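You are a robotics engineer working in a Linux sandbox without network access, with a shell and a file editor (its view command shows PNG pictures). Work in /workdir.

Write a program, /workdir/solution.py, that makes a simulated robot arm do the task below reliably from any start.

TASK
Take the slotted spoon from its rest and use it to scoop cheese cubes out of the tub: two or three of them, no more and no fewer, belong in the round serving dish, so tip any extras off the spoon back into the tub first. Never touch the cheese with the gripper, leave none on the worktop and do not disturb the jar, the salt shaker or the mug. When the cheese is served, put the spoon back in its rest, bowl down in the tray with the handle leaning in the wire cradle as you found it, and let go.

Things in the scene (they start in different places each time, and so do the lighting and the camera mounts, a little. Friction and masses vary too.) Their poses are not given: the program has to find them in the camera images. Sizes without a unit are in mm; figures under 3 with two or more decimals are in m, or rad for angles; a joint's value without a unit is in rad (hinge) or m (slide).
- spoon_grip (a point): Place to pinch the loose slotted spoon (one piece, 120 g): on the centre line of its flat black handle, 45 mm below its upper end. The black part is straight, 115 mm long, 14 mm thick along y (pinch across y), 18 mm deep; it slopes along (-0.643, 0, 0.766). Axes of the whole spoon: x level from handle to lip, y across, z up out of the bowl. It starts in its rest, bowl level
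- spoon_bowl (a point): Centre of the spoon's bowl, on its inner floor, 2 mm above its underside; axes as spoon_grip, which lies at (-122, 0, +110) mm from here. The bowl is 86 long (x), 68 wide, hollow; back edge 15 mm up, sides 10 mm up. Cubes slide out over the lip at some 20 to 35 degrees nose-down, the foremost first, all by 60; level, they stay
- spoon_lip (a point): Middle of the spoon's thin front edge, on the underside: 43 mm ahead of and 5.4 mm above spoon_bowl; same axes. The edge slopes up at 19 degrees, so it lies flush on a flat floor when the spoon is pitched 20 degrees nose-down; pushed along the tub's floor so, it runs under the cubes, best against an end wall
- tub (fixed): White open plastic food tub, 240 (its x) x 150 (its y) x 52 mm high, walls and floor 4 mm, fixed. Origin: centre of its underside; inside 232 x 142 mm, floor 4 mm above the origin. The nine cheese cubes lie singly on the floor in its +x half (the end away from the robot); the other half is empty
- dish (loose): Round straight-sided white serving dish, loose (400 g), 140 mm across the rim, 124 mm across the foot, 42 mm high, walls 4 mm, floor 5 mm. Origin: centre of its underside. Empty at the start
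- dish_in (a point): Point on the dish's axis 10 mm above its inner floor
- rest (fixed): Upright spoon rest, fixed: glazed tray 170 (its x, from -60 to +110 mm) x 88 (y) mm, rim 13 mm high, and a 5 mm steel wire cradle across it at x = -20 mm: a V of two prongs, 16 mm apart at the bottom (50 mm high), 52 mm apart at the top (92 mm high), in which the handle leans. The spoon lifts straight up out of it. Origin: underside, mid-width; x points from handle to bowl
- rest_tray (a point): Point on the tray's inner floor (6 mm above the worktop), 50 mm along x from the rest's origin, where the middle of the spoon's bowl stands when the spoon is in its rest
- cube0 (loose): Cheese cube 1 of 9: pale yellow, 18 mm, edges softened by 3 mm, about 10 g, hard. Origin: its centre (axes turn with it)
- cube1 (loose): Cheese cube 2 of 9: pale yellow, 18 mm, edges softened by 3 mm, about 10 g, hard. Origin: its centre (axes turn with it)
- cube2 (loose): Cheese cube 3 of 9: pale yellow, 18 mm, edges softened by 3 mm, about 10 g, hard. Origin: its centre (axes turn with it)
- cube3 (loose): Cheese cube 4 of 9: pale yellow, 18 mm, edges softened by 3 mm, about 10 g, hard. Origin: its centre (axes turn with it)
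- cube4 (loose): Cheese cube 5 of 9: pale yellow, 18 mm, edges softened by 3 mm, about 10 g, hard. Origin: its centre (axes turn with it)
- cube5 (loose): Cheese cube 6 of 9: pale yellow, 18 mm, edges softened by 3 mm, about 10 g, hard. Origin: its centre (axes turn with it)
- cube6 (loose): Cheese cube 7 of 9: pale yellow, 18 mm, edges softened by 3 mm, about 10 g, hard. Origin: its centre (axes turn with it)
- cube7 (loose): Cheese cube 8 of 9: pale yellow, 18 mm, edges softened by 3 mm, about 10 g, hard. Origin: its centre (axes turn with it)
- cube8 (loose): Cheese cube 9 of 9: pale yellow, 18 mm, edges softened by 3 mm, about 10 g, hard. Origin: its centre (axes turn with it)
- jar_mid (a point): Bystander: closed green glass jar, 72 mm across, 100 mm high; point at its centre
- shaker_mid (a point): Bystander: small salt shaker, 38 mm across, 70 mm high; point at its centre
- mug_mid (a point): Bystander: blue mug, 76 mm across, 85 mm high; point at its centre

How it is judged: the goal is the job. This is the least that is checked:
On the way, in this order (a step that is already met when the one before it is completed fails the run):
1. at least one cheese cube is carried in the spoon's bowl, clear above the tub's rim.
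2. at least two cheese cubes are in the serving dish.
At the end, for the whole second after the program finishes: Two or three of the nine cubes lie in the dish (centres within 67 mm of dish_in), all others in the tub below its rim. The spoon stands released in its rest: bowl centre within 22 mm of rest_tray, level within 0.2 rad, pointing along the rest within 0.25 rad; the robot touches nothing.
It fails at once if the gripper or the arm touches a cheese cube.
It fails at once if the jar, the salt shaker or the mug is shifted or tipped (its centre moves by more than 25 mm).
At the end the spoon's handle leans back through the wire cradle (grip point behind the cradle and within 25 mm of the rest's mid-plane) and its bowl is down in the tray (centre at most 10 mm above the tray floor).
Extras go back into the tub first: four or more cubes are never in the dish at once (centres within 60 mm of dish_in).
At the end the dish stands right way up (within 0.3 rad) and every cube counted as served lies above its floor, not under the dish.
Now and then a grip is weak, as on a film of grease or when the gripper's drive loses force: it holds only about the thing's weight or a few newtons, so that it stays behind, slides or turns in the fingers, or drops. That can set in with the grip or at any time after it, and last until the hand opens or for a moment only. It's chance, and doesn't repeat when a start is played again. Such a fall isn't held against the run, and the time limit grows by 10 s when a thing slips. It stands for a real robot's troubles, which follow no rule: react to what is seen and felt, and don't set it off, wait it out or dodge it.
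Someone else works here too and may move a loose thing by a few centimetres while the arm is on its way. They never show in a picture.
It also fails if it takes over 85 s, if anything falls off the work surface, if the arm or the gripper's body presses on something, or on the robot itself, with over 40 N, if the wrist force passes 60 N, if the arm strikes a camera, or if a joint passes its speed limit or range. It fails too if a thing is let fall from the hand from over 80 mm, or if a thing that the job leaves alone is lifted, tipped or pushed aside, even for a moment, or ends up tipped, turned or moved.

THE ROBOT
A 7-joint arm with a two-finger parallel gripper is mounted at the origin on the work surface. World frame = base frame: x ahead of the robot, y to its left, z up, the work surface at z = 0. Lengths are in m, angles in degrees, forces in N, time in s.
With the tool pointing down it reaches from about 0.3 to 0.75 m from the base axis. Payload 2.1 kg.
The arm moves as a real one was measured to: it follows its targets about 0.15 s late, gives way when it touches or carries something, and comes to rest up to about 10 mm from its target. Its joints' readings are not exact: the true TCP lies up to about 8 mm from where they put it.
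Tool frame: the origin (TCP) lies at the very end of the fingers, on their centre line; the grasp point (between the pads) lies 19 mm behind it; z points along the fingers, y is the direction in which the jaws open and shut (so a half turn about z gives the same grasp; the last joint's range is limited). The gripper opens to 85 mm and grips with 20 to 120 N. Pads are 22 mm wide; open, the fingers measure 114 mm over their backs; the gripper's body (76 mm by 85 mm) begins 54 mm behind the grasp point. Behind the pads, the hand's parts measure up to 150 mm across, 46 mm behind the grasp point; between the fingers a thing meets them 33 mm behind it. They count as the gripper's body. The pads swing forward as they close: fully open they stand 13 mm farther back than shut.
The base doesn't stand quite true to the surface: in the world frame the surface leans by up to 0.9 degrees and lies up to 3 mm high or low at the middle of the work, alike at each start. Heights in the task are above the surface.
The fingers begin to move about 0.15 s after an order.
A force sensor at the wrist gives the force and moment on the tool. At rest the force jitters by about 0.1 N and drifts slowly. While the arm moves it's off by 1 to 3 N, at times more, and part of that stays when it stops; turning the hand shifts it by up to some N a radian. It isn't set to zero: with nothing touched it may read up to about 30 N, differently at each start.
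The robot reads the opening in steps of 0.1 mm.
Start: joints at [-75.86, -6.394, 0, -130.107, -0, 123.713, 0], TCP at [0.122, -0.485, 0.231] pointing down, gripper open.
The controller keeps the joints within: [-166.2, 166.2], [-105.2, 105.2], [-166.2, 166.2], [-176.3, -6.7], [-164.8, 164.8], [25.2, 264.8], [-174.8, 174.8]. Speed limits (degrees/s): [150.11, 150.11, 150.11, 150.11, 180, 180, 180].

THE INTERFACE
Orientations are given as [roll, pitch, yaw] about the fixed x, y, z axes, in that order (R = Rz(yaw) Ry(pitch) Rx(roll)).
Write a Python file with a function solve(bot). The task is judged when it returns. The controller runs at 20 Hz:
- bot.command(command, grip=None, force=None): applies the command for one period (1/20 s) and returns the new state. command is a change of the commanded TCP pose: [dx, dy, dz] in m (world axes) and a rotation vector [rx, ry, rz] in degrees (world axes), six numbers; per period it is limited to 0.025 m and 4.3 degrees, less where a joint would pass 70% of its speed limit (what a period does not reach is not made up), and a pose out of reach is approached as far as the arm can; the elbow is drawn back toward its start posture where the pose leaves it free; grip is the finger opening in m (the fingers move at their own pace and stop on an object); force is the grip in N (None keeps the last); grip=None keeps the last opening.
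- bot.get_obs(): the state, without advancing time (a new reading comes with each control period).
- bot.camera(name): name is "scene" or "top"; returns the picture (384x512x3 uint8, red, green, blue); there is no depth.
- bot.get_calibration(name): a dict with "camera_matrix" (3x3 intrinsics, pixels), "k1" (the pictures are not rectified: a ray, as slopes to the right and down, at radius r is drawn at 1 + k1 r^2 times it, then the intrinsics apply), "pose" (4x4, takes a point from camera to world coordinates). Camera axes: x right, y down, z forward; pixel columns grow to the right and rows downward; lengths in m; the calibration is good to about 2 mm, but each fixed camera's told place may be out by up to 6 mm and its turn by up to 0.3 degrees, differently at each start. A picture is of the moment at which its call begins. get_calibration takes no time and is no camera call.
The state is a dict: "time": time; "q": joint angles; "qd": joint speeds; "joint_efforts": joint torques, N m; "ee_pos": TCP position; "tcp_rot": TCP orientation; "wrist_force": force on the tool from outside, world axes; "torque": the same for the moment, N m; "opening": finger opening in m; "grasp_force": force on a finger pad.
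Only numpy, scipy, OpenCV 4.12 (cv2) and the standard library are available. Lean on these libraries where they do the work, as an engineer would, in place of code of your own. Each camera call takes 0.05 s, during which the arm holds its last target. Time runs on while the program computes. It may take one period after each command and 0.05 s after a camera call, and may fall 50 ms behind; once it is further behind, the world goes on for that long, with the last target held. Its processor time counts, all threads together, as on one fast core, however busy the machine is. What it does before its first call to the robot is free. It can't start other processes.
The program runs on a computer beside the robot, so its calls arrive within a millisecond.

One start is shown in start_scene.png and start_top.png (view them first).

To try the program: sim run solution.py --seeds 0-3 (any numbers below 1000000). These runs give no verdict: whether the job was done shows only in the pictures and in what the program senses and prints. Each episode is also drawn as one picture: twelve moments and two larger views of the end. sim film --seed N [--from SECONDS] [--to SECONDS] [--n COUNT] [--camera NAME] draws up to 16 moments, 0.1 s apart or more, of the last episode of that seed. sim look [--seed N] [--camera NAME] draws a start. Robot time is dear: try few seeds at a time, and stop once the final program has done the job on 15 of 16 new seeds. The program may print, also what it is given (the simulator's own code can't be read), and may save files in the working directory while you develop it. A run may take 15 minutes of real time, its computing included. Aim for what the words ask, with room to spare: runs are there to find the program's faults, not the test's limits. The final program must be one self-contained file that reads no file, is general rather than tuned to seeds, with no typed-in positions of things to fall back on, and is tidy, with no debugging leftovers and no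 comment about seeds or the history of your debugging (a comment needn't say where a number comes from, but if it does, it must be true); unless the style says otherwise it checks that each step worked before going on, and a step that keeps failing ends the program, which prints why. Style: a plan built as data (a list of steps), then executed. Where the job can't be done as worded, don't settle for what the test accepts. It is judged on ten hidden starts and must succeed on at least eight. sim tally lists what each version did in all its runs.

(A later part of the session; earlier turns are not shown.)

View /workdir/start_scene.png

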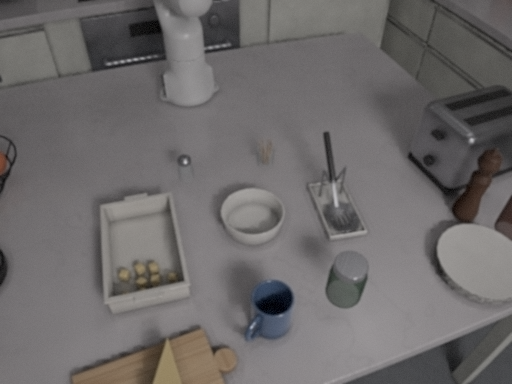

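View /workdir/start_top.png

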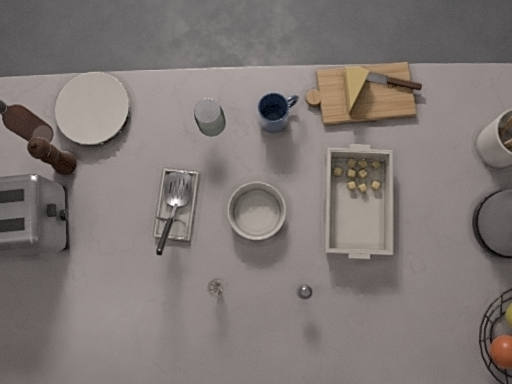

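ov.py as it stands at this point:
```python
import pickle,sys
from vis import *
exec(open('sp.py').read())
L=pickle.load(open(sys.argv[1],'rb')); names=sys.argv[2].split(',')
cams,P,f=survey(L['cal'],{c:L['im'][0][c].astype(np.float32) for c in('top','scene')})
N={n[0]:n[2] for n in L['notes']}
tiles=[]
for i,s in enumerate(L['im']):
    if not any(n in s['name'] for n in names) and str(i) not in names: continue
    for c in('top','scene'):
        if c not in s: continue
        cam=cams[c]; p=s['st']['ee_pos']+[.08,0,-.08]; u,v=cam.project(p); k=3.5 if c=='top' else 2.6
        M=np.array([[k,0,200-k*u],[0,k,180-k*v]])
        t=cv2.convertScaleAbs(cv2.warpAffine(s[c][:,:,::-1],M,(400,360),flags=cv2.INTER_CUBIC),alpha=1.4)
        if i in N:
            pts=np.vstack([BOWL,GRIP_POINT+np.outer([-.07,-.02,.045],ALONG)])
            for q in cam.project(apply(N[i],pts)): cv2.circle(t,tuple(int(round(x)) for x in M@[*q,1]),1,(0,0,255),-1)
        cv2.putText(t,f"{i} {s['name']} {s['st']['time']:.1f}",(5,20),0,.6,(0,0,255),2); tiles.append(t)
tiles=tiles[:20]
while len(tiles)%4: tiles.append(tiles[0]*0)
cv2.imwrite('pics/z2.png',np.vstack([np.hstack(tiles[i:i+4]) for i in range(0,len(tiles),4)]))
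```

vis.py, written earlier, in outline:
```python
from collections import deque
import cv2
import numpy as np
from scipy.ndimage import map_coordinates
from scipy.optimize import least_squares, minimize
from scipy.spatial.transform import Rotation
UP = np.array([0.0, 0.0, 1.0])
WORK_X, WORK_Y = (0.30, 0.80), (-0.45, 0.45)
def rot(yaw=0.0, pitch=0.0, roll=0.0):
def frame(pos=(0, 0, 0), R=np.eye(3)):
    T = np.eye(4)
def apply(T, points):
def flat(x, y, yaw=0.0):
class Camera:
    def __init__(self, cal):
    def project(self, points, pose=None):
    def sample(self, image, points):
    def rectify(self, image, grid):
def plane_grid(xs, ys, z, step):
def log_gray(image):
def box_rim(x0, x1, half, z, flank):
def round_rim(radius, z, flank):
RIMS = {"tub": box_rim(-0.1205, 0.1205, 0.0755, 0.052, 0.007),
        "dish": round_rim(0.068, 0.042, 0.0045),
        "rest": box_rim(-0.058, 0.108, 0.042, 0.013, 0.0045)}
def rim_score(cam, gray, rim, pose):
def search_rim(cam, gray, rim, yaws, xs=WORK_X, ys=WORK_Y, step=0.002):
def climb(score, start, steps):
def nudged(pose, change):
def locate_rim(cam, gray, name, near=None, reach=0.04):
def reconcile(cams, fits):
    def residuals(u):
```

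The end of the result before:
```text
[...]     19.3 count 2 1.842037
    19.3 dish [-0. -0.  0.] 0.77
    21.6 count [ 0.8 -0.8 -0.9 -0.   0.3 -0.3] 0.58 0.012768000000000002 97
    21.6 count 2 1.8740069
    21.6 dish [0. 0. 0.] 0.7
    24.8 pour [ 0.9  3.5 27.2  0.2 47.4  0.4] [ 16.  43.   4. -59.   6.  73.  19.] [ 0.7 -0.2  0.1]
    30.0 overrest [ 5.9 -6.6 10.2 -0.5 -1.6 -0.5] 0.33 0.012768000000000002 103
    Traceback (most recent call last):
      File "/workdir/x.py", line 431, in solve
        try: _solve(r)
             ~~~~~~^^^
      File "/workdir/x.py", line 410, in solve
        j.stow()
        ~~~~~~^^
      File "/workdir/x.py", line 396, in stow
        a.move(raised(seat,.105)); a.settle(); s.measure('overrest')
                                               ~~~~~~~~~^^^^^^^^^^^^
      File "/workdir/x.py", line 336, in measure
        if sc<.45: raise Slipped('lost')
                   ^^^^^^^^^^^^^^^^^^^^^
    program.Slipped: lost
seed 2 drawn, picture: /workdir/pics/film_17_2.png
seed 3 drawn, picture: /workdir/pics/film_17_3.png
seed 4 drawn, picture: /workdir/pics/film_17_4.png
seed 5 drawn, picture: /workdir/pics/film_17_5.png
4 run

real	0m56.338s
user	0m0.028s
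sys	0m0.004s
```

```bash
cd /workdir; python3 ov.py data/r67473_0.pkl poured,overrest,fail; cp pics/z2.png pics/a.png; python3 ov.py data/r68852_1.pkl poured,overrest,set,end; cp pics/z2.png pics/b.png;  python3 ov.py data/r81875_1.pkl overrest,set,end,lifted; python3 -c "
import cv2,numpy as np
cv2.imwrite('pics/z.png',np.vstack([cv2.imread('pics/'+n+'.png') for n in('a','b','z2')]))"
python3 - <<'E'
import pickle,glob,numpy as np
np.set_printoptions(suppress=True,linewidth=200)
for f in ['r67473_0','r68852_1','r58491_0','r81875_1']:
    L=pickle.load(open(f'/workdir/data/{f}.pkl','rb'))
    qd=np.array([s['qd'] for s in L['s']])/[150,150,150,150,180,180,180]; t=np.array([s['time'] for s in L['s']])
    i=np.abs(qd).max(1).argmax(); print(f,t[i],qd[i].round(2),L['s'][i]['q'].round(), t[np.abs(qd).max(1)>.6].round(1))
    print(np.array([s['q'] for s in L['s']]).min(0).round(),np.array([s['q'] for s in L['s']]).max(0).round())
    for s in L['im']:
        if s['name'] in('lifted','overtub','count','overrest'): print('  ',s['name'],s['st']['q'].round())
E
```

View /workdir/pics/z.png

```text
r67473_0 25.9083 [ 0.02  0.12  0.02 -0.94 -0.11  0.38  0.13] [  21.   -3.    7. -128.   -3.  126.   30.] [25.7 25.7 25.8 25.8 25.9 25.9 26.  26. ]
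[ -76.  -32.  -26. -168.  -18.   73.  -68.] [ 21.  43.  21. -59.  55. 176.  41.]
   lifted [ -25.  -12.    1. -149.   19.  160.  -37.]
   overtub [ -13.  -31.   19. -156.    9.  141.    7.]
   count [   2.  -26.    2. -167.  -15.  163.   25.]
   count [  12.  -13.   18. -147.  -13.  151.   41.]
   overrest [  -6.  -12.  -19. -145.    5.  152.  -23.]
r68852_1 27.0667 [-0.06 -0.15  0.   -0.86  0.05  0.35 -0.09] [ -13.   -8.  -12. -129.   -2.  123.  -23.] [ 4.5  4.6  4.6  4.7  4.7  4.8  4.8  6.8  6.9  6.9 26.9 26.9 27.  27.  27.1 27.1]
[ -76.  -42.  -47. -169.  -58.   78.  -27.] [ 33.  40.  63. -66.  24. 176.  75.]
   lifted [  -8.  -17.   12. -154.   -4.  161.   16.]
   overtub [   6.  -10.   26. -137.  -11.  138.   54.]
   count [  33.   -7.    0. -145.  -34.  149.   75.]
   count [  14.  -21.  -44. -151.  -10.  153.  -23.]
   overrest [  -8.  -16.   11. -150.   -3.  155.   14.]
r58491_0 30.2667 [-0.05 -0.11 -0.01 -0.87  0.07  0.36 -0.11] [ -14.  -11.  -13. -134.   -1.  126.  -27.] [ 4.9 30.1 30.1 30.2 30.2 30.3 30.3]
[ -76.  -37.  -48. -166.  -37.   79.  -30.] [ 35.  38.  26. -69.  25. 183.  77.]
   lifted [  -2.  -12.    3. -150.   -1.  163.    4.]
   overtub [   7.   -4.   24. -131.  -15.  137.   57.]
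   count [  35.   -2.   -3. -139.  -34.  148.   75.]
   count [  32.   -2.   -0. -139.  -37.  150.   77.]
   count [  12.  -23.  -44. -152.  -10.  153.  -24.]
   overrest [  -8.  -12.    9. -147.    2.  156.   -0.]
r81875_1 26.625 [ 0.02 -0.38 -0.02 -0.78  0.04  0.35 -0.05] [  -6.  -15.    7. -133.    2.  123.    1.] [ 4.8  4.9  4.9  5.   5.   5.1  7.1  7.2  7.2  7.3  7.3  7.4 26.5 26.5 26.6 26.6 26.7 26.7]
[ -89.  -60.  -22. -174.  -50.   85.  -64.] [ 22.  31. 116. -79.  47. 179.  67.]
   lifted [ -16.  -15.   43. -148.   -1.  160.   30.]
   overtub [  -9.  -17.  -21. -145.    8.  145.  -39.]
   count [ -25.  -15.   -4. -154.   37.  158.  -64.]
   count [ -19.  -33.   25. -163.   25.  156.  -14.]
   overrest [   4.  -10.   21. -142.  -16.  154.   39.]
```

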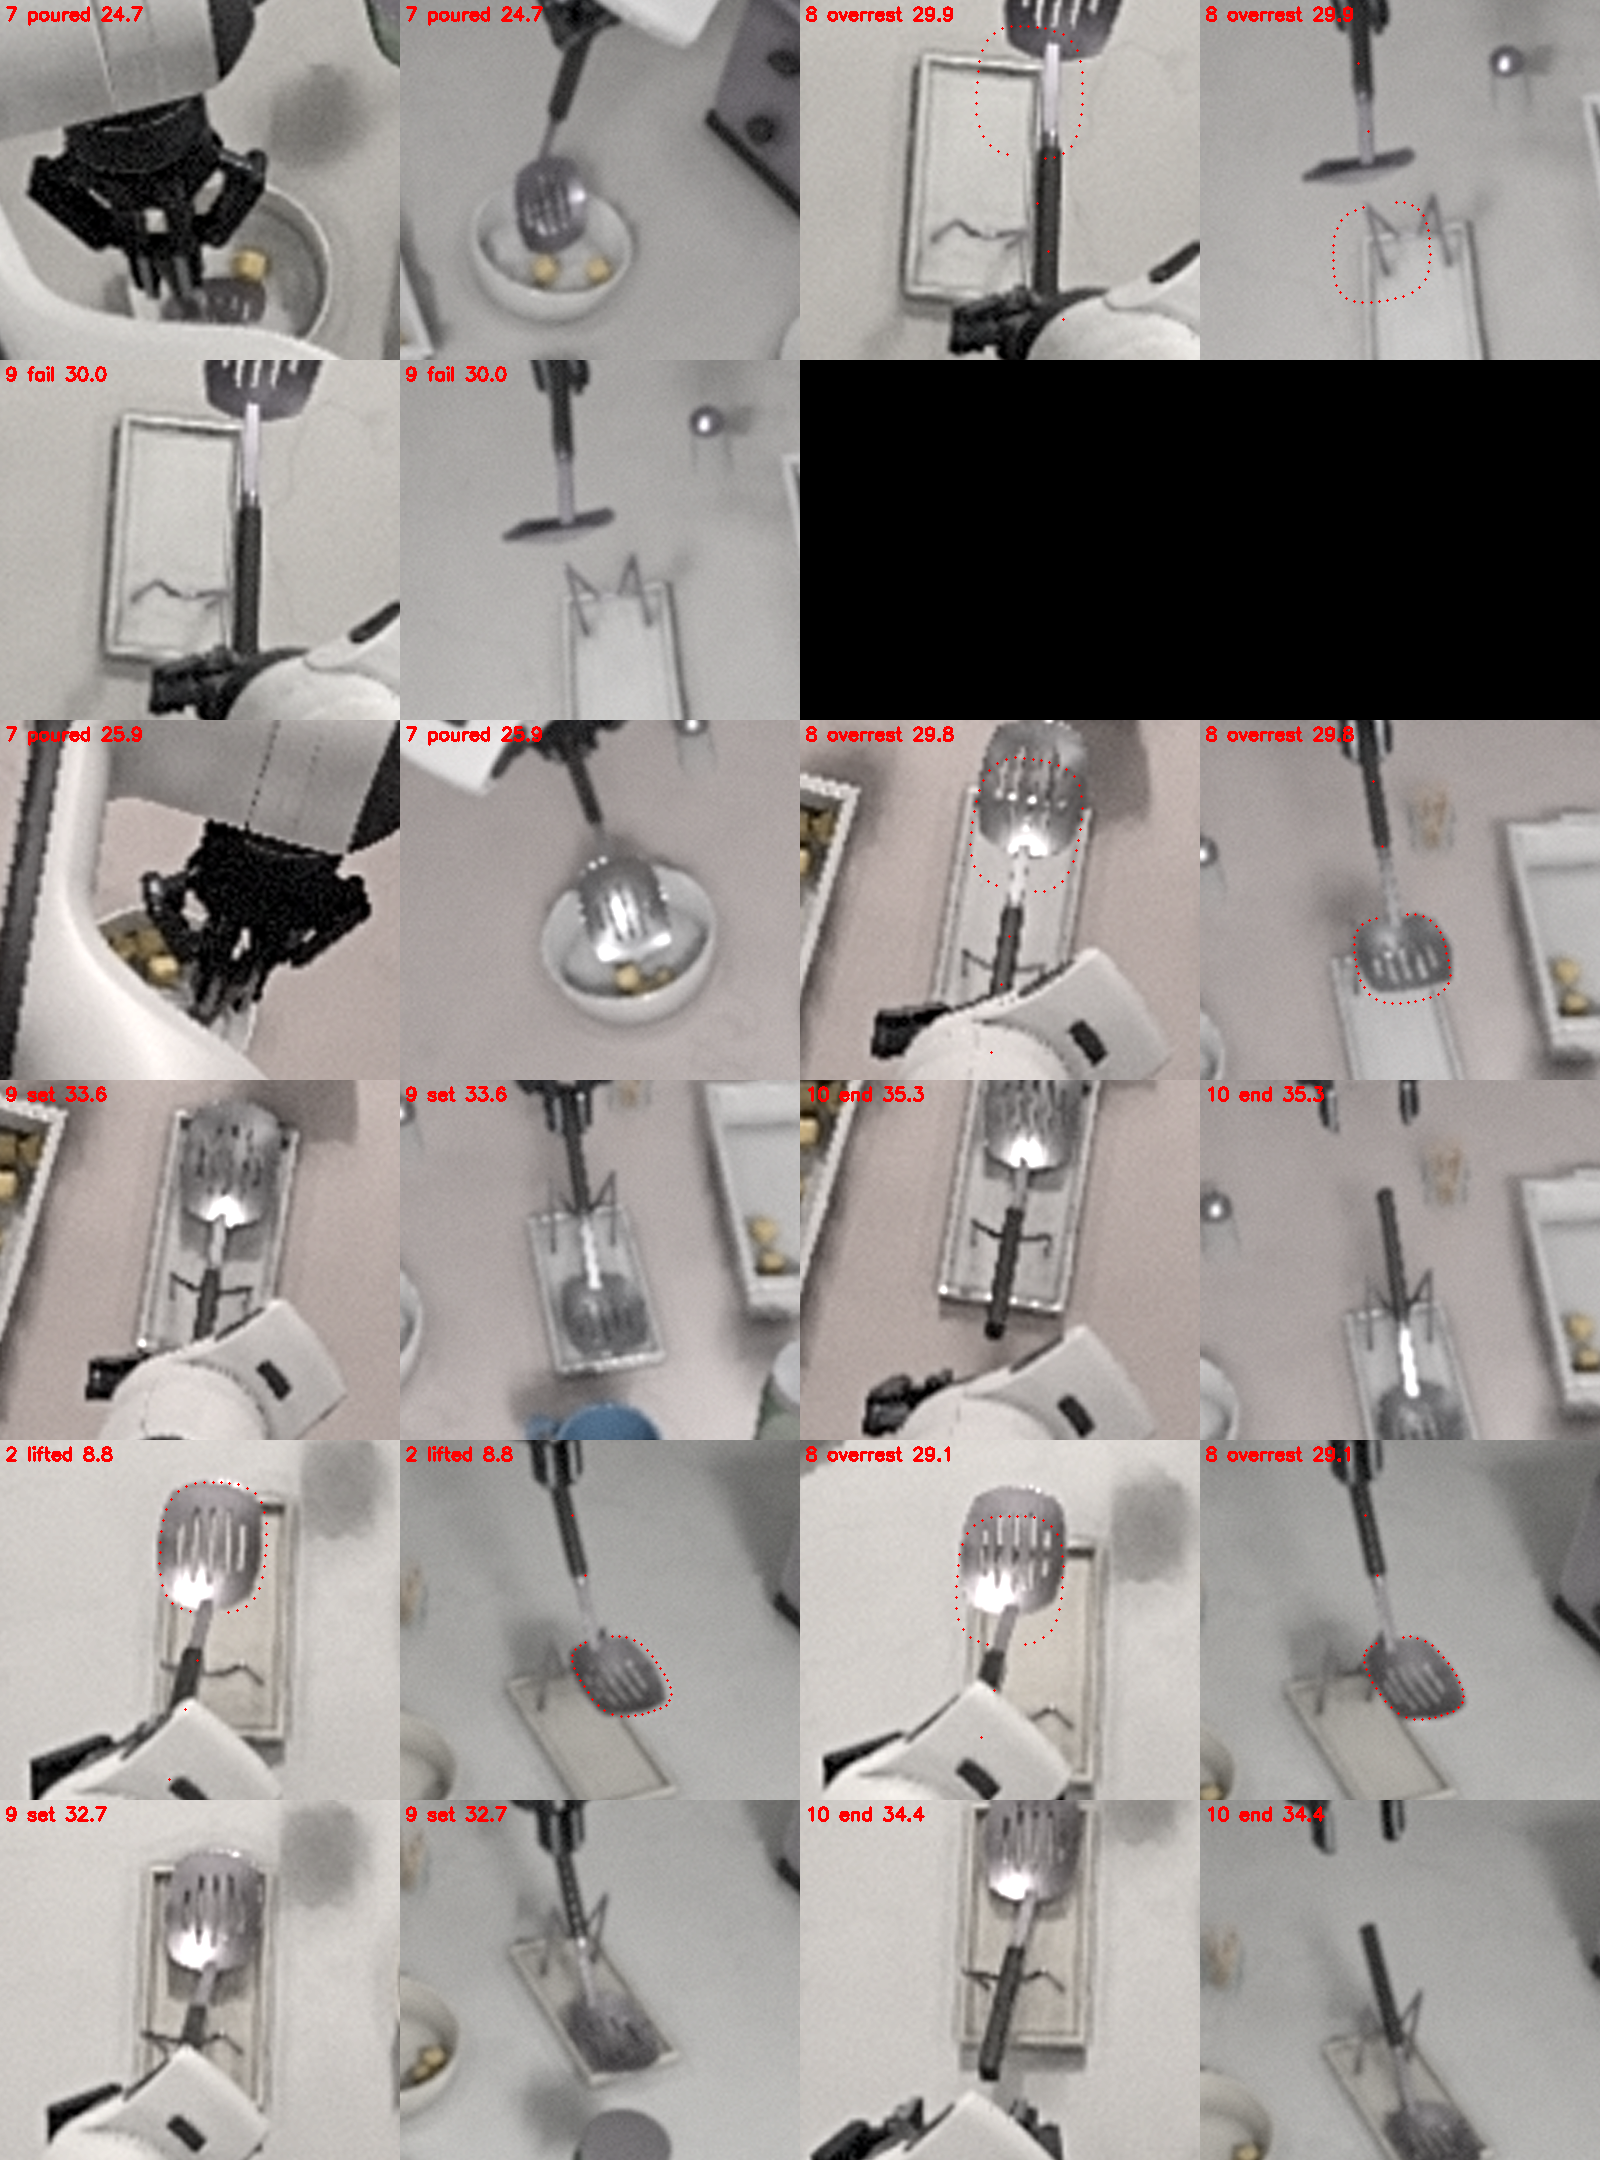

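```bash
cd /workdir; cat > tr.py <<'E'
import pickle,sys
from vis import *
np.set_printoptions(suppress=True,linewidth=220)
L=pickle.load(open(sys.argv[1],'rb')); a,b=float(sys.argv[2]),float(sys.argv[3]); k=int(sys.argv[4])
f0=L['s'][0]['wrist_force']
for s in L['s'][::k]:
  if a<s['time']<b: print(round(s['time'],2),(s['ee_pos']*1e3).round(),s['tcp_rot'].round(),(s['wrist_force']-f0).round(1),s['torque'].round(2),round(s['opening'],4),round(s['grasp_force']),s['q'].round(),(s['cmd']*[1e3,1e3,1e3,1,1,1]).round(1))
E
python3 tr.py data/r67473_0.pkl 24.5 28 2;python3 tr.py data/r81875_1.pkl 0 7 6; sim film --seed 5 --from 25 --to 28 --n 12
```

```text
24.51 [568. 230. 220.] [180.  30.   0.] [ 0.6 -1.1 -2.2] [-0.4  -1.    0.45] 0.0128 101 [ 16.  43.   4. -60.   6.  74.  19.] [-0.5 -0.2  1.   0.  -0.2 -0. ]
24.61 [568. 230. 224.] [180.  30.   0.] [ 0.5 -0.9 -1.1] [-0.42 -0.93  0.44] 0.0128 101 [ 16.  43.   4. -59.   6.  74.  19.] [-0.6 -0.2  0.6  0.  -0.2 -0. ]
24.71 [569. 231. 227.] [180.  30.   0.] [ 0.7 -0.8 -0.7] [-0.4  -0.98  0.43] 0.0128 101 [ 16.  43.   4. -59.   6.  73.  19.] [-0.7 -0.3  0.1 -0.  -0.2 -0. ]
24.91 [569. 232. 228.] [180.  30.   0.] [ 0.9 -0.9 -1.2] [-0.4  -1.    0.43] 0.0128 101 [ 16.  43.   4. -59.   6.  73.  19.] [-2.8 -0.4  0.7 -0.  -0.8 -0. ]
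25.01 [567. 231. 229.] [180.  30.   0.] [ 0.7 -1.1 -1.5] [-0.44 -0.95  0.47] 0.0128 101 [ 16.  42.   4. -60.   6.  73.  19.] [-4.9 -0.4  1.5 -0.  -1.4 -0. ]
25.11 [564. 232. 230.] [180.  29.   0.] [ 1.9 -1.6 -1.7] [-0.46 -1.    0.45] 0.0128 101 [ 16.  40.   4. -63.   6.  75.  19.] [-6.4 -0.4  2.  -0.  -2.  -0. ]
25.21 [561. 236. 236.] [-179.   27.    1.] [ 0.9 -2.5 -4.1] [-0.57 -0.84  0.48] 0.0128 101 [ 16.  36.   4. -68.   6.  79.  19.] [-8.  -0.7  2.  -0.1 -2.4 -0. ]
25.31 [564. 245. 258.] [-178.   21.    1.] [ 1.8 -1.4 -5.3] [-0.57 -0.76  0.41] 0.0128 101 [ 16.  30.   4. -74.   6.  85.  19.] [-9.9 -1.6  0.6 -0.2 -2.6 -0. ]
25.41 [571. 256. 303.] [-176.   12.    2.] [ 1.2  1.4 -0.8] [-0.63 -0.57  0.32] 0.0128 101 [ 17.  22.   5. -80.   6.  92.  20.] [-12.5  -3.1  -4.   -0.4  -2.2  -0.1]
25.51 [572. 264. 356.] [-175.    3.    1.] [ 0.7 -0.7  2.2] [-0.69 -0.3   0.22] 0.0128 101 [ 18.  14.   5. -86.   5.  99.  21.] [-14.7  -4.5 -11.1  -0.7  -1.4  -0.1]
25.61 [562. 268. 391.] [-174.   -4.    1.] [-1.4 -0.8  6. ] [-0.71 -0.07  0.14] 0.0128 101 [ 19.   6.   5. -94.   3. 105.  22.] [-15.4  -5.5 -17.6  -0.9  -0.7  -0.1]
25.71 [543. 268. 385.] [-175.   -8.    0.] [-0.6 -0.5  9.1] [-0.64 -0.03  0.12] 0.0128 101 [  20.   -1.    6. -103.    1.  112.   25.] [-14.1  -5.8 -20.   -0.9  -0.1  -0.1]
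25.81 [514. 261. 324.] [-177.   -7.   -0.] [ 0.7 -0.4  6.6] [-0.45 -0.21  0.16] 0.0128 101 [  21.   -3.    7. -115.   -0.  119.   27.] [-10.9  -5.3 -15.6  -0.7   0.   -0.1]
25.91 [464. 237. 218.] [178.  -2.  -0.] [2.5 2.4 0.3] [-0.16 -0.61  0.25] 0.0128 101 [  21.   -3.    7. -128.   -3.  126.   30.] [-5.1 -3.2 -3.7 -0.2 -0.3  0. ]
26.01 [389. 197. 117.] [174.   5.  -0.] [-2.3 -1.1 -4. ] [-0.37 -1.37  0.39] 0.0128 104 [  21.   -1.    7. -142.   -4.  134.   32.] [ 4.6  1.2 12.4  0.5 -1.1  0.1]
26.11 [352. 175.  81.] [172.   6.  -1.] [-8.6 -4.2 -5.2] [-0.85 -0.02  0.03] 0.0128 104 [  21.   -2.    7. -149.   -6.  139.   33.] [12.6  4.2 22.9  1.  -1.9  0. ]
26.21 [368. 180. 108.] [174.   2.  -1.] [-3.7 -1.2 -5.8] [-0.4   0.35  0.19] 0.0128 103 [  21.   -6.    7. -149.   -6.  139.   33.] [13.9  3.6 22.8  0.9 -1.8  0.1]
26.31 [404. 190. 167.] [176.  -4.  -1.] [ 1.4  0.9 -0.8] [-0.41  0.01  0.19] 0.0128 103 [  21.  -11.    6. -146.   -6.  137.   33.] [ 9.8  0.4 15.7  0.6 -1.1  0.1]
26.41 [428. 193. 226.] [178.  -9.  -1.] [ 1.1 -0.3  1.9] [-0.51  0.04  0.15] 0.0128 103 [  21.  -16.    5. -143.   -6.  134.   32.] [ 5.6 -2.7  6.6  0.3 -0.4  0.1]
26.51 [439. 188. 261.] [179. -11.  -1.] [-0.7 -0.   2.5] [-0.58  0.23  0.1 ] 0.0128 103 [  21.  -19.    4. -141.   -6.  132.   30.] [ 3.4 -5.  -0.4  0.1  0.1  0.1]
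26.61 [445. 179. 267.] [179. -11.  -1.] [-1.7 -0.1 -0.1] [-0.65  0.49  0.07] 0.0128 103 [  21.  -19.    3. -141.   -6.  131.   29.] [ 2.5 -6.7 -3.4  0.   0.2  0. ]
26.71 [448. 166. 260.] [179. -10.  -1.] [-1.3 -1.  -1.2] [-0.57  0.4   0.1 ] 0.0128 103 [  21.  -18.    2. -141.   -6.  131.   27.] [ 2.1 -8.1 -3.2  0.   0.  -0. ]
26.81 [451. 151. 249.] [179.  -9.  -1.] [-1.6 -1.1 -2.3] [-0.56  0.42  0.11] 0.0128 103 [  20.  -17.    0. -141.   -6.  131.   25.] [ 1.9 -9.2 -2.   0.1 -0.3 -0.1]
26.91 [455. 134. 240.] [179.  -8.  -1.] [-0.3  0.  -1.8] [-0.57  0.36  0.11] 0.0128 103 [  19.  -16.   -1. -141.   -6.  132.   23.] [  1.6 -10.1  -0.8   0.1  -0.5  -0.1]
27.01 [460. 116. 236.] [179.  -8.  -2.] [-0.8  0.2 -1.9] [-0.58  0.38  0.11] 0.0128 103 [  18.  -16.   -2. -142.   -6.  133.   21.] [  1.  -11.   -0.1   0.1  -0.6  -0.1]
27.11 [466.  97. 233.] [179.  -9.  -2.] [ 0.2 -0.4 -1.6] [-0.57  0.33  0.1 ] 0.0128 103 [  17.  -16.   -4. -143.   -6.  135.   19.] [  0.4 -11.7   0.2   0.   -0.7  -0.1]
27.21 [469.  75. 231.] [180. -10.  -2.] [-0.9  0.4 -0.8] [-0.58  0.36  0.1 ] 0.0128 103 [  15.  -17.   -5. -144.   -6.  136.   16.] [ -0.  -12.2   0.3  -0.   -0.7  -0.1]
27.31 [471.  51. 231.] [-180.  -11.   -3.] [-0.7  0.1 -2. ] [-0.63  0.4   0.07] 0.0128 103 [  14.  -18.   -7. -146.   -6.  138.   14.] [ -0.1 -12.4   0.2  -0.1  -0.6  -0.1]
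27.41 [470.  26. 232.] [-180.  -12.   -3.] [-0.3 -1.5 -2.2] [-0.64  0.48  0.06] 0.0128 103 [  12.  -20.   -9. -147.   -7.  140.   12.] [  0.  -12.3  -0.2  -0.1  -0.5  -0.1]
27.51 [469.   1. 234.] [-180.  -13.   -3.] [-0.8 -0.8 -0.7] [-0.66  0.52  0.04] 0.0128 103 [  11.  -21.  -10. -149.   -7.  141.    9.] [  0.4 -12.   -0.6  -0.1  -0.4  -0.1]
27.61 [467. -23. 234.] [-180.  -15.   -4.] [-1.4 -2.1 -0.9] [-0.64  0.58  0.02] 0.0128 103 [   9.  -22.  -12. -150.   -8.  143.    6.] [  0.8 -11.7  -0.9  -0.1  -0.3  -0.1]
27.71 [467. -47. 233.] [-180.  -16.   -4.] [-1.8 -1.5 -0.7] [-0.63  0.62  0.02] 0.0128 103 [   7.  -22.  -14. -151.   -8.  144.    4.] [  1.1 -11.3  -1.1  -0.1  -0.3  -0.2]
27.81 [467. -69. 232.] [180. -16.  -4.] [-1.2 -1.5 -2.7] [-0.65  0.63 -0.01] 0.0128 103 [   6.  -22.  -15. -151.   -8.  146.    1.] [  1.3 -10.9  -1.1  -0.1  -0.2  -0.2]
27.91 [467. -90. 232.] [180. -17.  -4.] [-0.6 -0.1 -1.2] [-0.64  0.62 -0.01] 0.0128 103 [   5.  -22.  -17. -151.   -8.  147.   -2.] [  1.5 -10.4  -1.2  -0.1  -0.2  -0.2]
0.42 [ 122. -484.  231.] [-180.    0.  -76.] [0. 0. 0.] [ 0.   -0.05  0.02] 0.0854 0 [ -76.   -6.    0. -130.    0.  124.   -0.] [ 0.4  0.8 -0.  -0.  -0.   0.1]
0.72 [ 127. -477.  227.] [180.   1. -75.] [-0.7 -0.6 -0. ] [-0.11 -0.01  0.03] 0.0854 0 [ -75.   -7.    0. -131.   -0.  124.   -0.] [ 4.6  9.5 -0.1 -0.3 -0.3  1. ]
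1.02 [ 160. -417.  226.] [-179.    1.  -69.] [-0.4  0.1 -0. ] [-0.08 -0.02  0.02] 0.0854 0 [ -72.  -15.    2. -140.    2.  124.   -2.] [ 7.1 15.6 -0.1 -0.7 -0.7  1.7]
1.32 [ 205. -318.  226.] [-177.   -4.  -59.] [-0.1 -0.7  0.7] [0.03 0.07 0.02] 0.0854 0 [ -64.  -31.    5. -155.    8.  127.   -5.] [ 8.9 18.4 -1.1 -0.7 -0.8  2. ]
1.62 [ 256. -204.  219.] [-175.  -10.  -46.] [-1.  -0.4  0.7] [0.11 0.2  0.01] 0.0854 0 [ -50.  -48.   11. -168.   16.  129.   -6.] [10.3 19.7 -0.9 -0.5 -0.8  2.1]
1.93 [316. -81. 216.] [-174.  -16.  -34.] [ 0.5 -0.3 -0.5] [0.18 0.34 0.04] 0.0854 0 [ -37.  -59.   28. -174.   34.  130.   -5.] [10.  18.5 -1.2 -0.5 -0.5  2. ]
2.23 [366.  17. 215.] [-176.  -23.  -22.] [-0.3 -0.4  0.5] [0.13 0.52 0.01] 0.0854 0 [ -27.  -57.   43. -172.   45.  139.   -3.] [ 9.7 18.2 -1.6 -0.1 -0.2  1.8]
2.52 [417. 124. 207.] [-177.  -25.  -10.] [-1.6  0.6  0.3] [0.17 0.56 0.04] 0.0854 0 [ -26.  -43.   55. -162.   47.  150.   -1.] [ 6.9 12.1 -1.3 -0.  -0.1  1.2]
2.83 [459. 190. 194.] [-177.  -24.   -4.] [0.  0.9 0.1] [0.03 0.53 0.01] 0.0854 0 [ -32.  -28.   64. -153.   38.  158.    3.] [ 1.8  3.9  0.6 -0.2 -0.2  0.4]
3.12 [474. 212. 191.] [-177.  -24.   -2.] [-0.7  0.3  1.4] [0.01 0.46 0.  ] 0.0854 0 [ -35.  -23.   66. -150.   30.  161.    8.] [-0.6 -0.3 -9.8 -0.2 -0.2 -0. ]
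3.42 [466. 207. 152.] [-179.  -25.   -1.] [-1.5 -0.1 -1.2] [ 0.02  0.69 -0.01] 0.0798 0 [ -42.  -19.   75. -153.   22.  169.   16.] [ 0.2  0.4  0.1  0.1 -0.1  0. ]
3.73 [472. 210. 154.] [-179.  -26.   -1.] [-0.7  0.3 -0. ] [0.05 0.62 0.02] 0.0551 0 [ -43.  -18.   75. -154.   18.  171.   19.] [-0.5 -0.1  0.2  0.1  0.1  0. ]
4.03 [473. 209. 157.] [-178.  -27.   -2.] [-0.2 -0.2 -0. ] [ 0.01  0.6  -0.01] 0.0551 0 [ -41.  -17.   72. -154.   15.  171.   21.] [-0.8  0.1 -0.3  0.   0.1  0. ]
4.42 [468. 210. 155.] [-178.  -26.   -2.] [-0.6 -0.   0. ] [0.  0.6 0. ] 0.0551 0 [ -37.  -16.   68. -154.   11.  171.   24.] [ 0.3 -0.1 -1.  -0.   0.  -0. ]
4.72 [466. 208. 145.] [-179.  -25.   -1.] [-0.6  0.7  0.5] [0.04 0.57 0.01] 0.0551 0 [ -41.  -14.   71. -154.    5.  172.   29.] [ 3.5  0.1 -5.8  0.  -0.  -0. ]
5.03 [480. 206. 116.] [-179.  -25.   -1.] [-0.  -0.3 -0.6] [ 0.01  0.62 -0.01] 0.0551 0 [ -69.  -12.   97. -153.   -2.  177.   34.] [ 1.9  0.8 -1.1  0.1 -0.1  0. ]
5.33 [495. 213. 107.] [-177.  -26.   -2.] [-0.1 -0.2 -0. ] [0.01 0.58 0.01] 0.0551 0 [ -87.  -12.  114. -150.   -2.  179.   34.] [-0.2 -0.3 -0.3 -0.1 -0.   0. ]
5.62 [495. 214. 106.] [-177.  -26.   -2.] [-0.5 -0.2 -0.1] [-0.01  0.6  -0.01] 0.0551 0 [ -89.  -12.  116. -150.   -2.  179.   34.] [-0.5 -0.5 -0.1 -0.1 -0.   0. ]
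5.92 [494. 213. 106.] [-177.  -26.   -2.] [-0.8  0.2 -0.2] [0.01 0.6  0.01] 0.0551 0 [ -88.  -12.  115. -150.   -2.  179.   34.] [-0.4 -0.4 -0.  -0.1 -0.   0. ]
6.22 [491. 212. 106.] [-178.  -26.   -2.] [-0.6  0.  -0.1] [ 0.   0.6 -0. ] 0.0551 0 [ -85.  -12.  113. -151.   -2.  179.   34.] [ 0.   0.   0.  -0.1 -0.   0. ]
6.53 [491. 213. 107.] [-178.  -26.   -2.] [-2.1  3.6  1.8] [1.22 0.56 0.66] 0.0126 88 [ -84.  -12.  112. -151.   -2.  179.   34.] [ 0.   0.   0.  -0.1 -0.   0. ]
6.83 [490. 214. 108.] [-178.  -26.   -1.] [-0.1  0.5 -0.9] [0.15 0.54 0.08] 0.0137 18 [ -84.  -12.  111. -151.   -3.  179.   34.] [ 0.2 -0.5  4.1 -0.1  0.  -0. ]
picture: /workdir/pics/part_0_5.png
```

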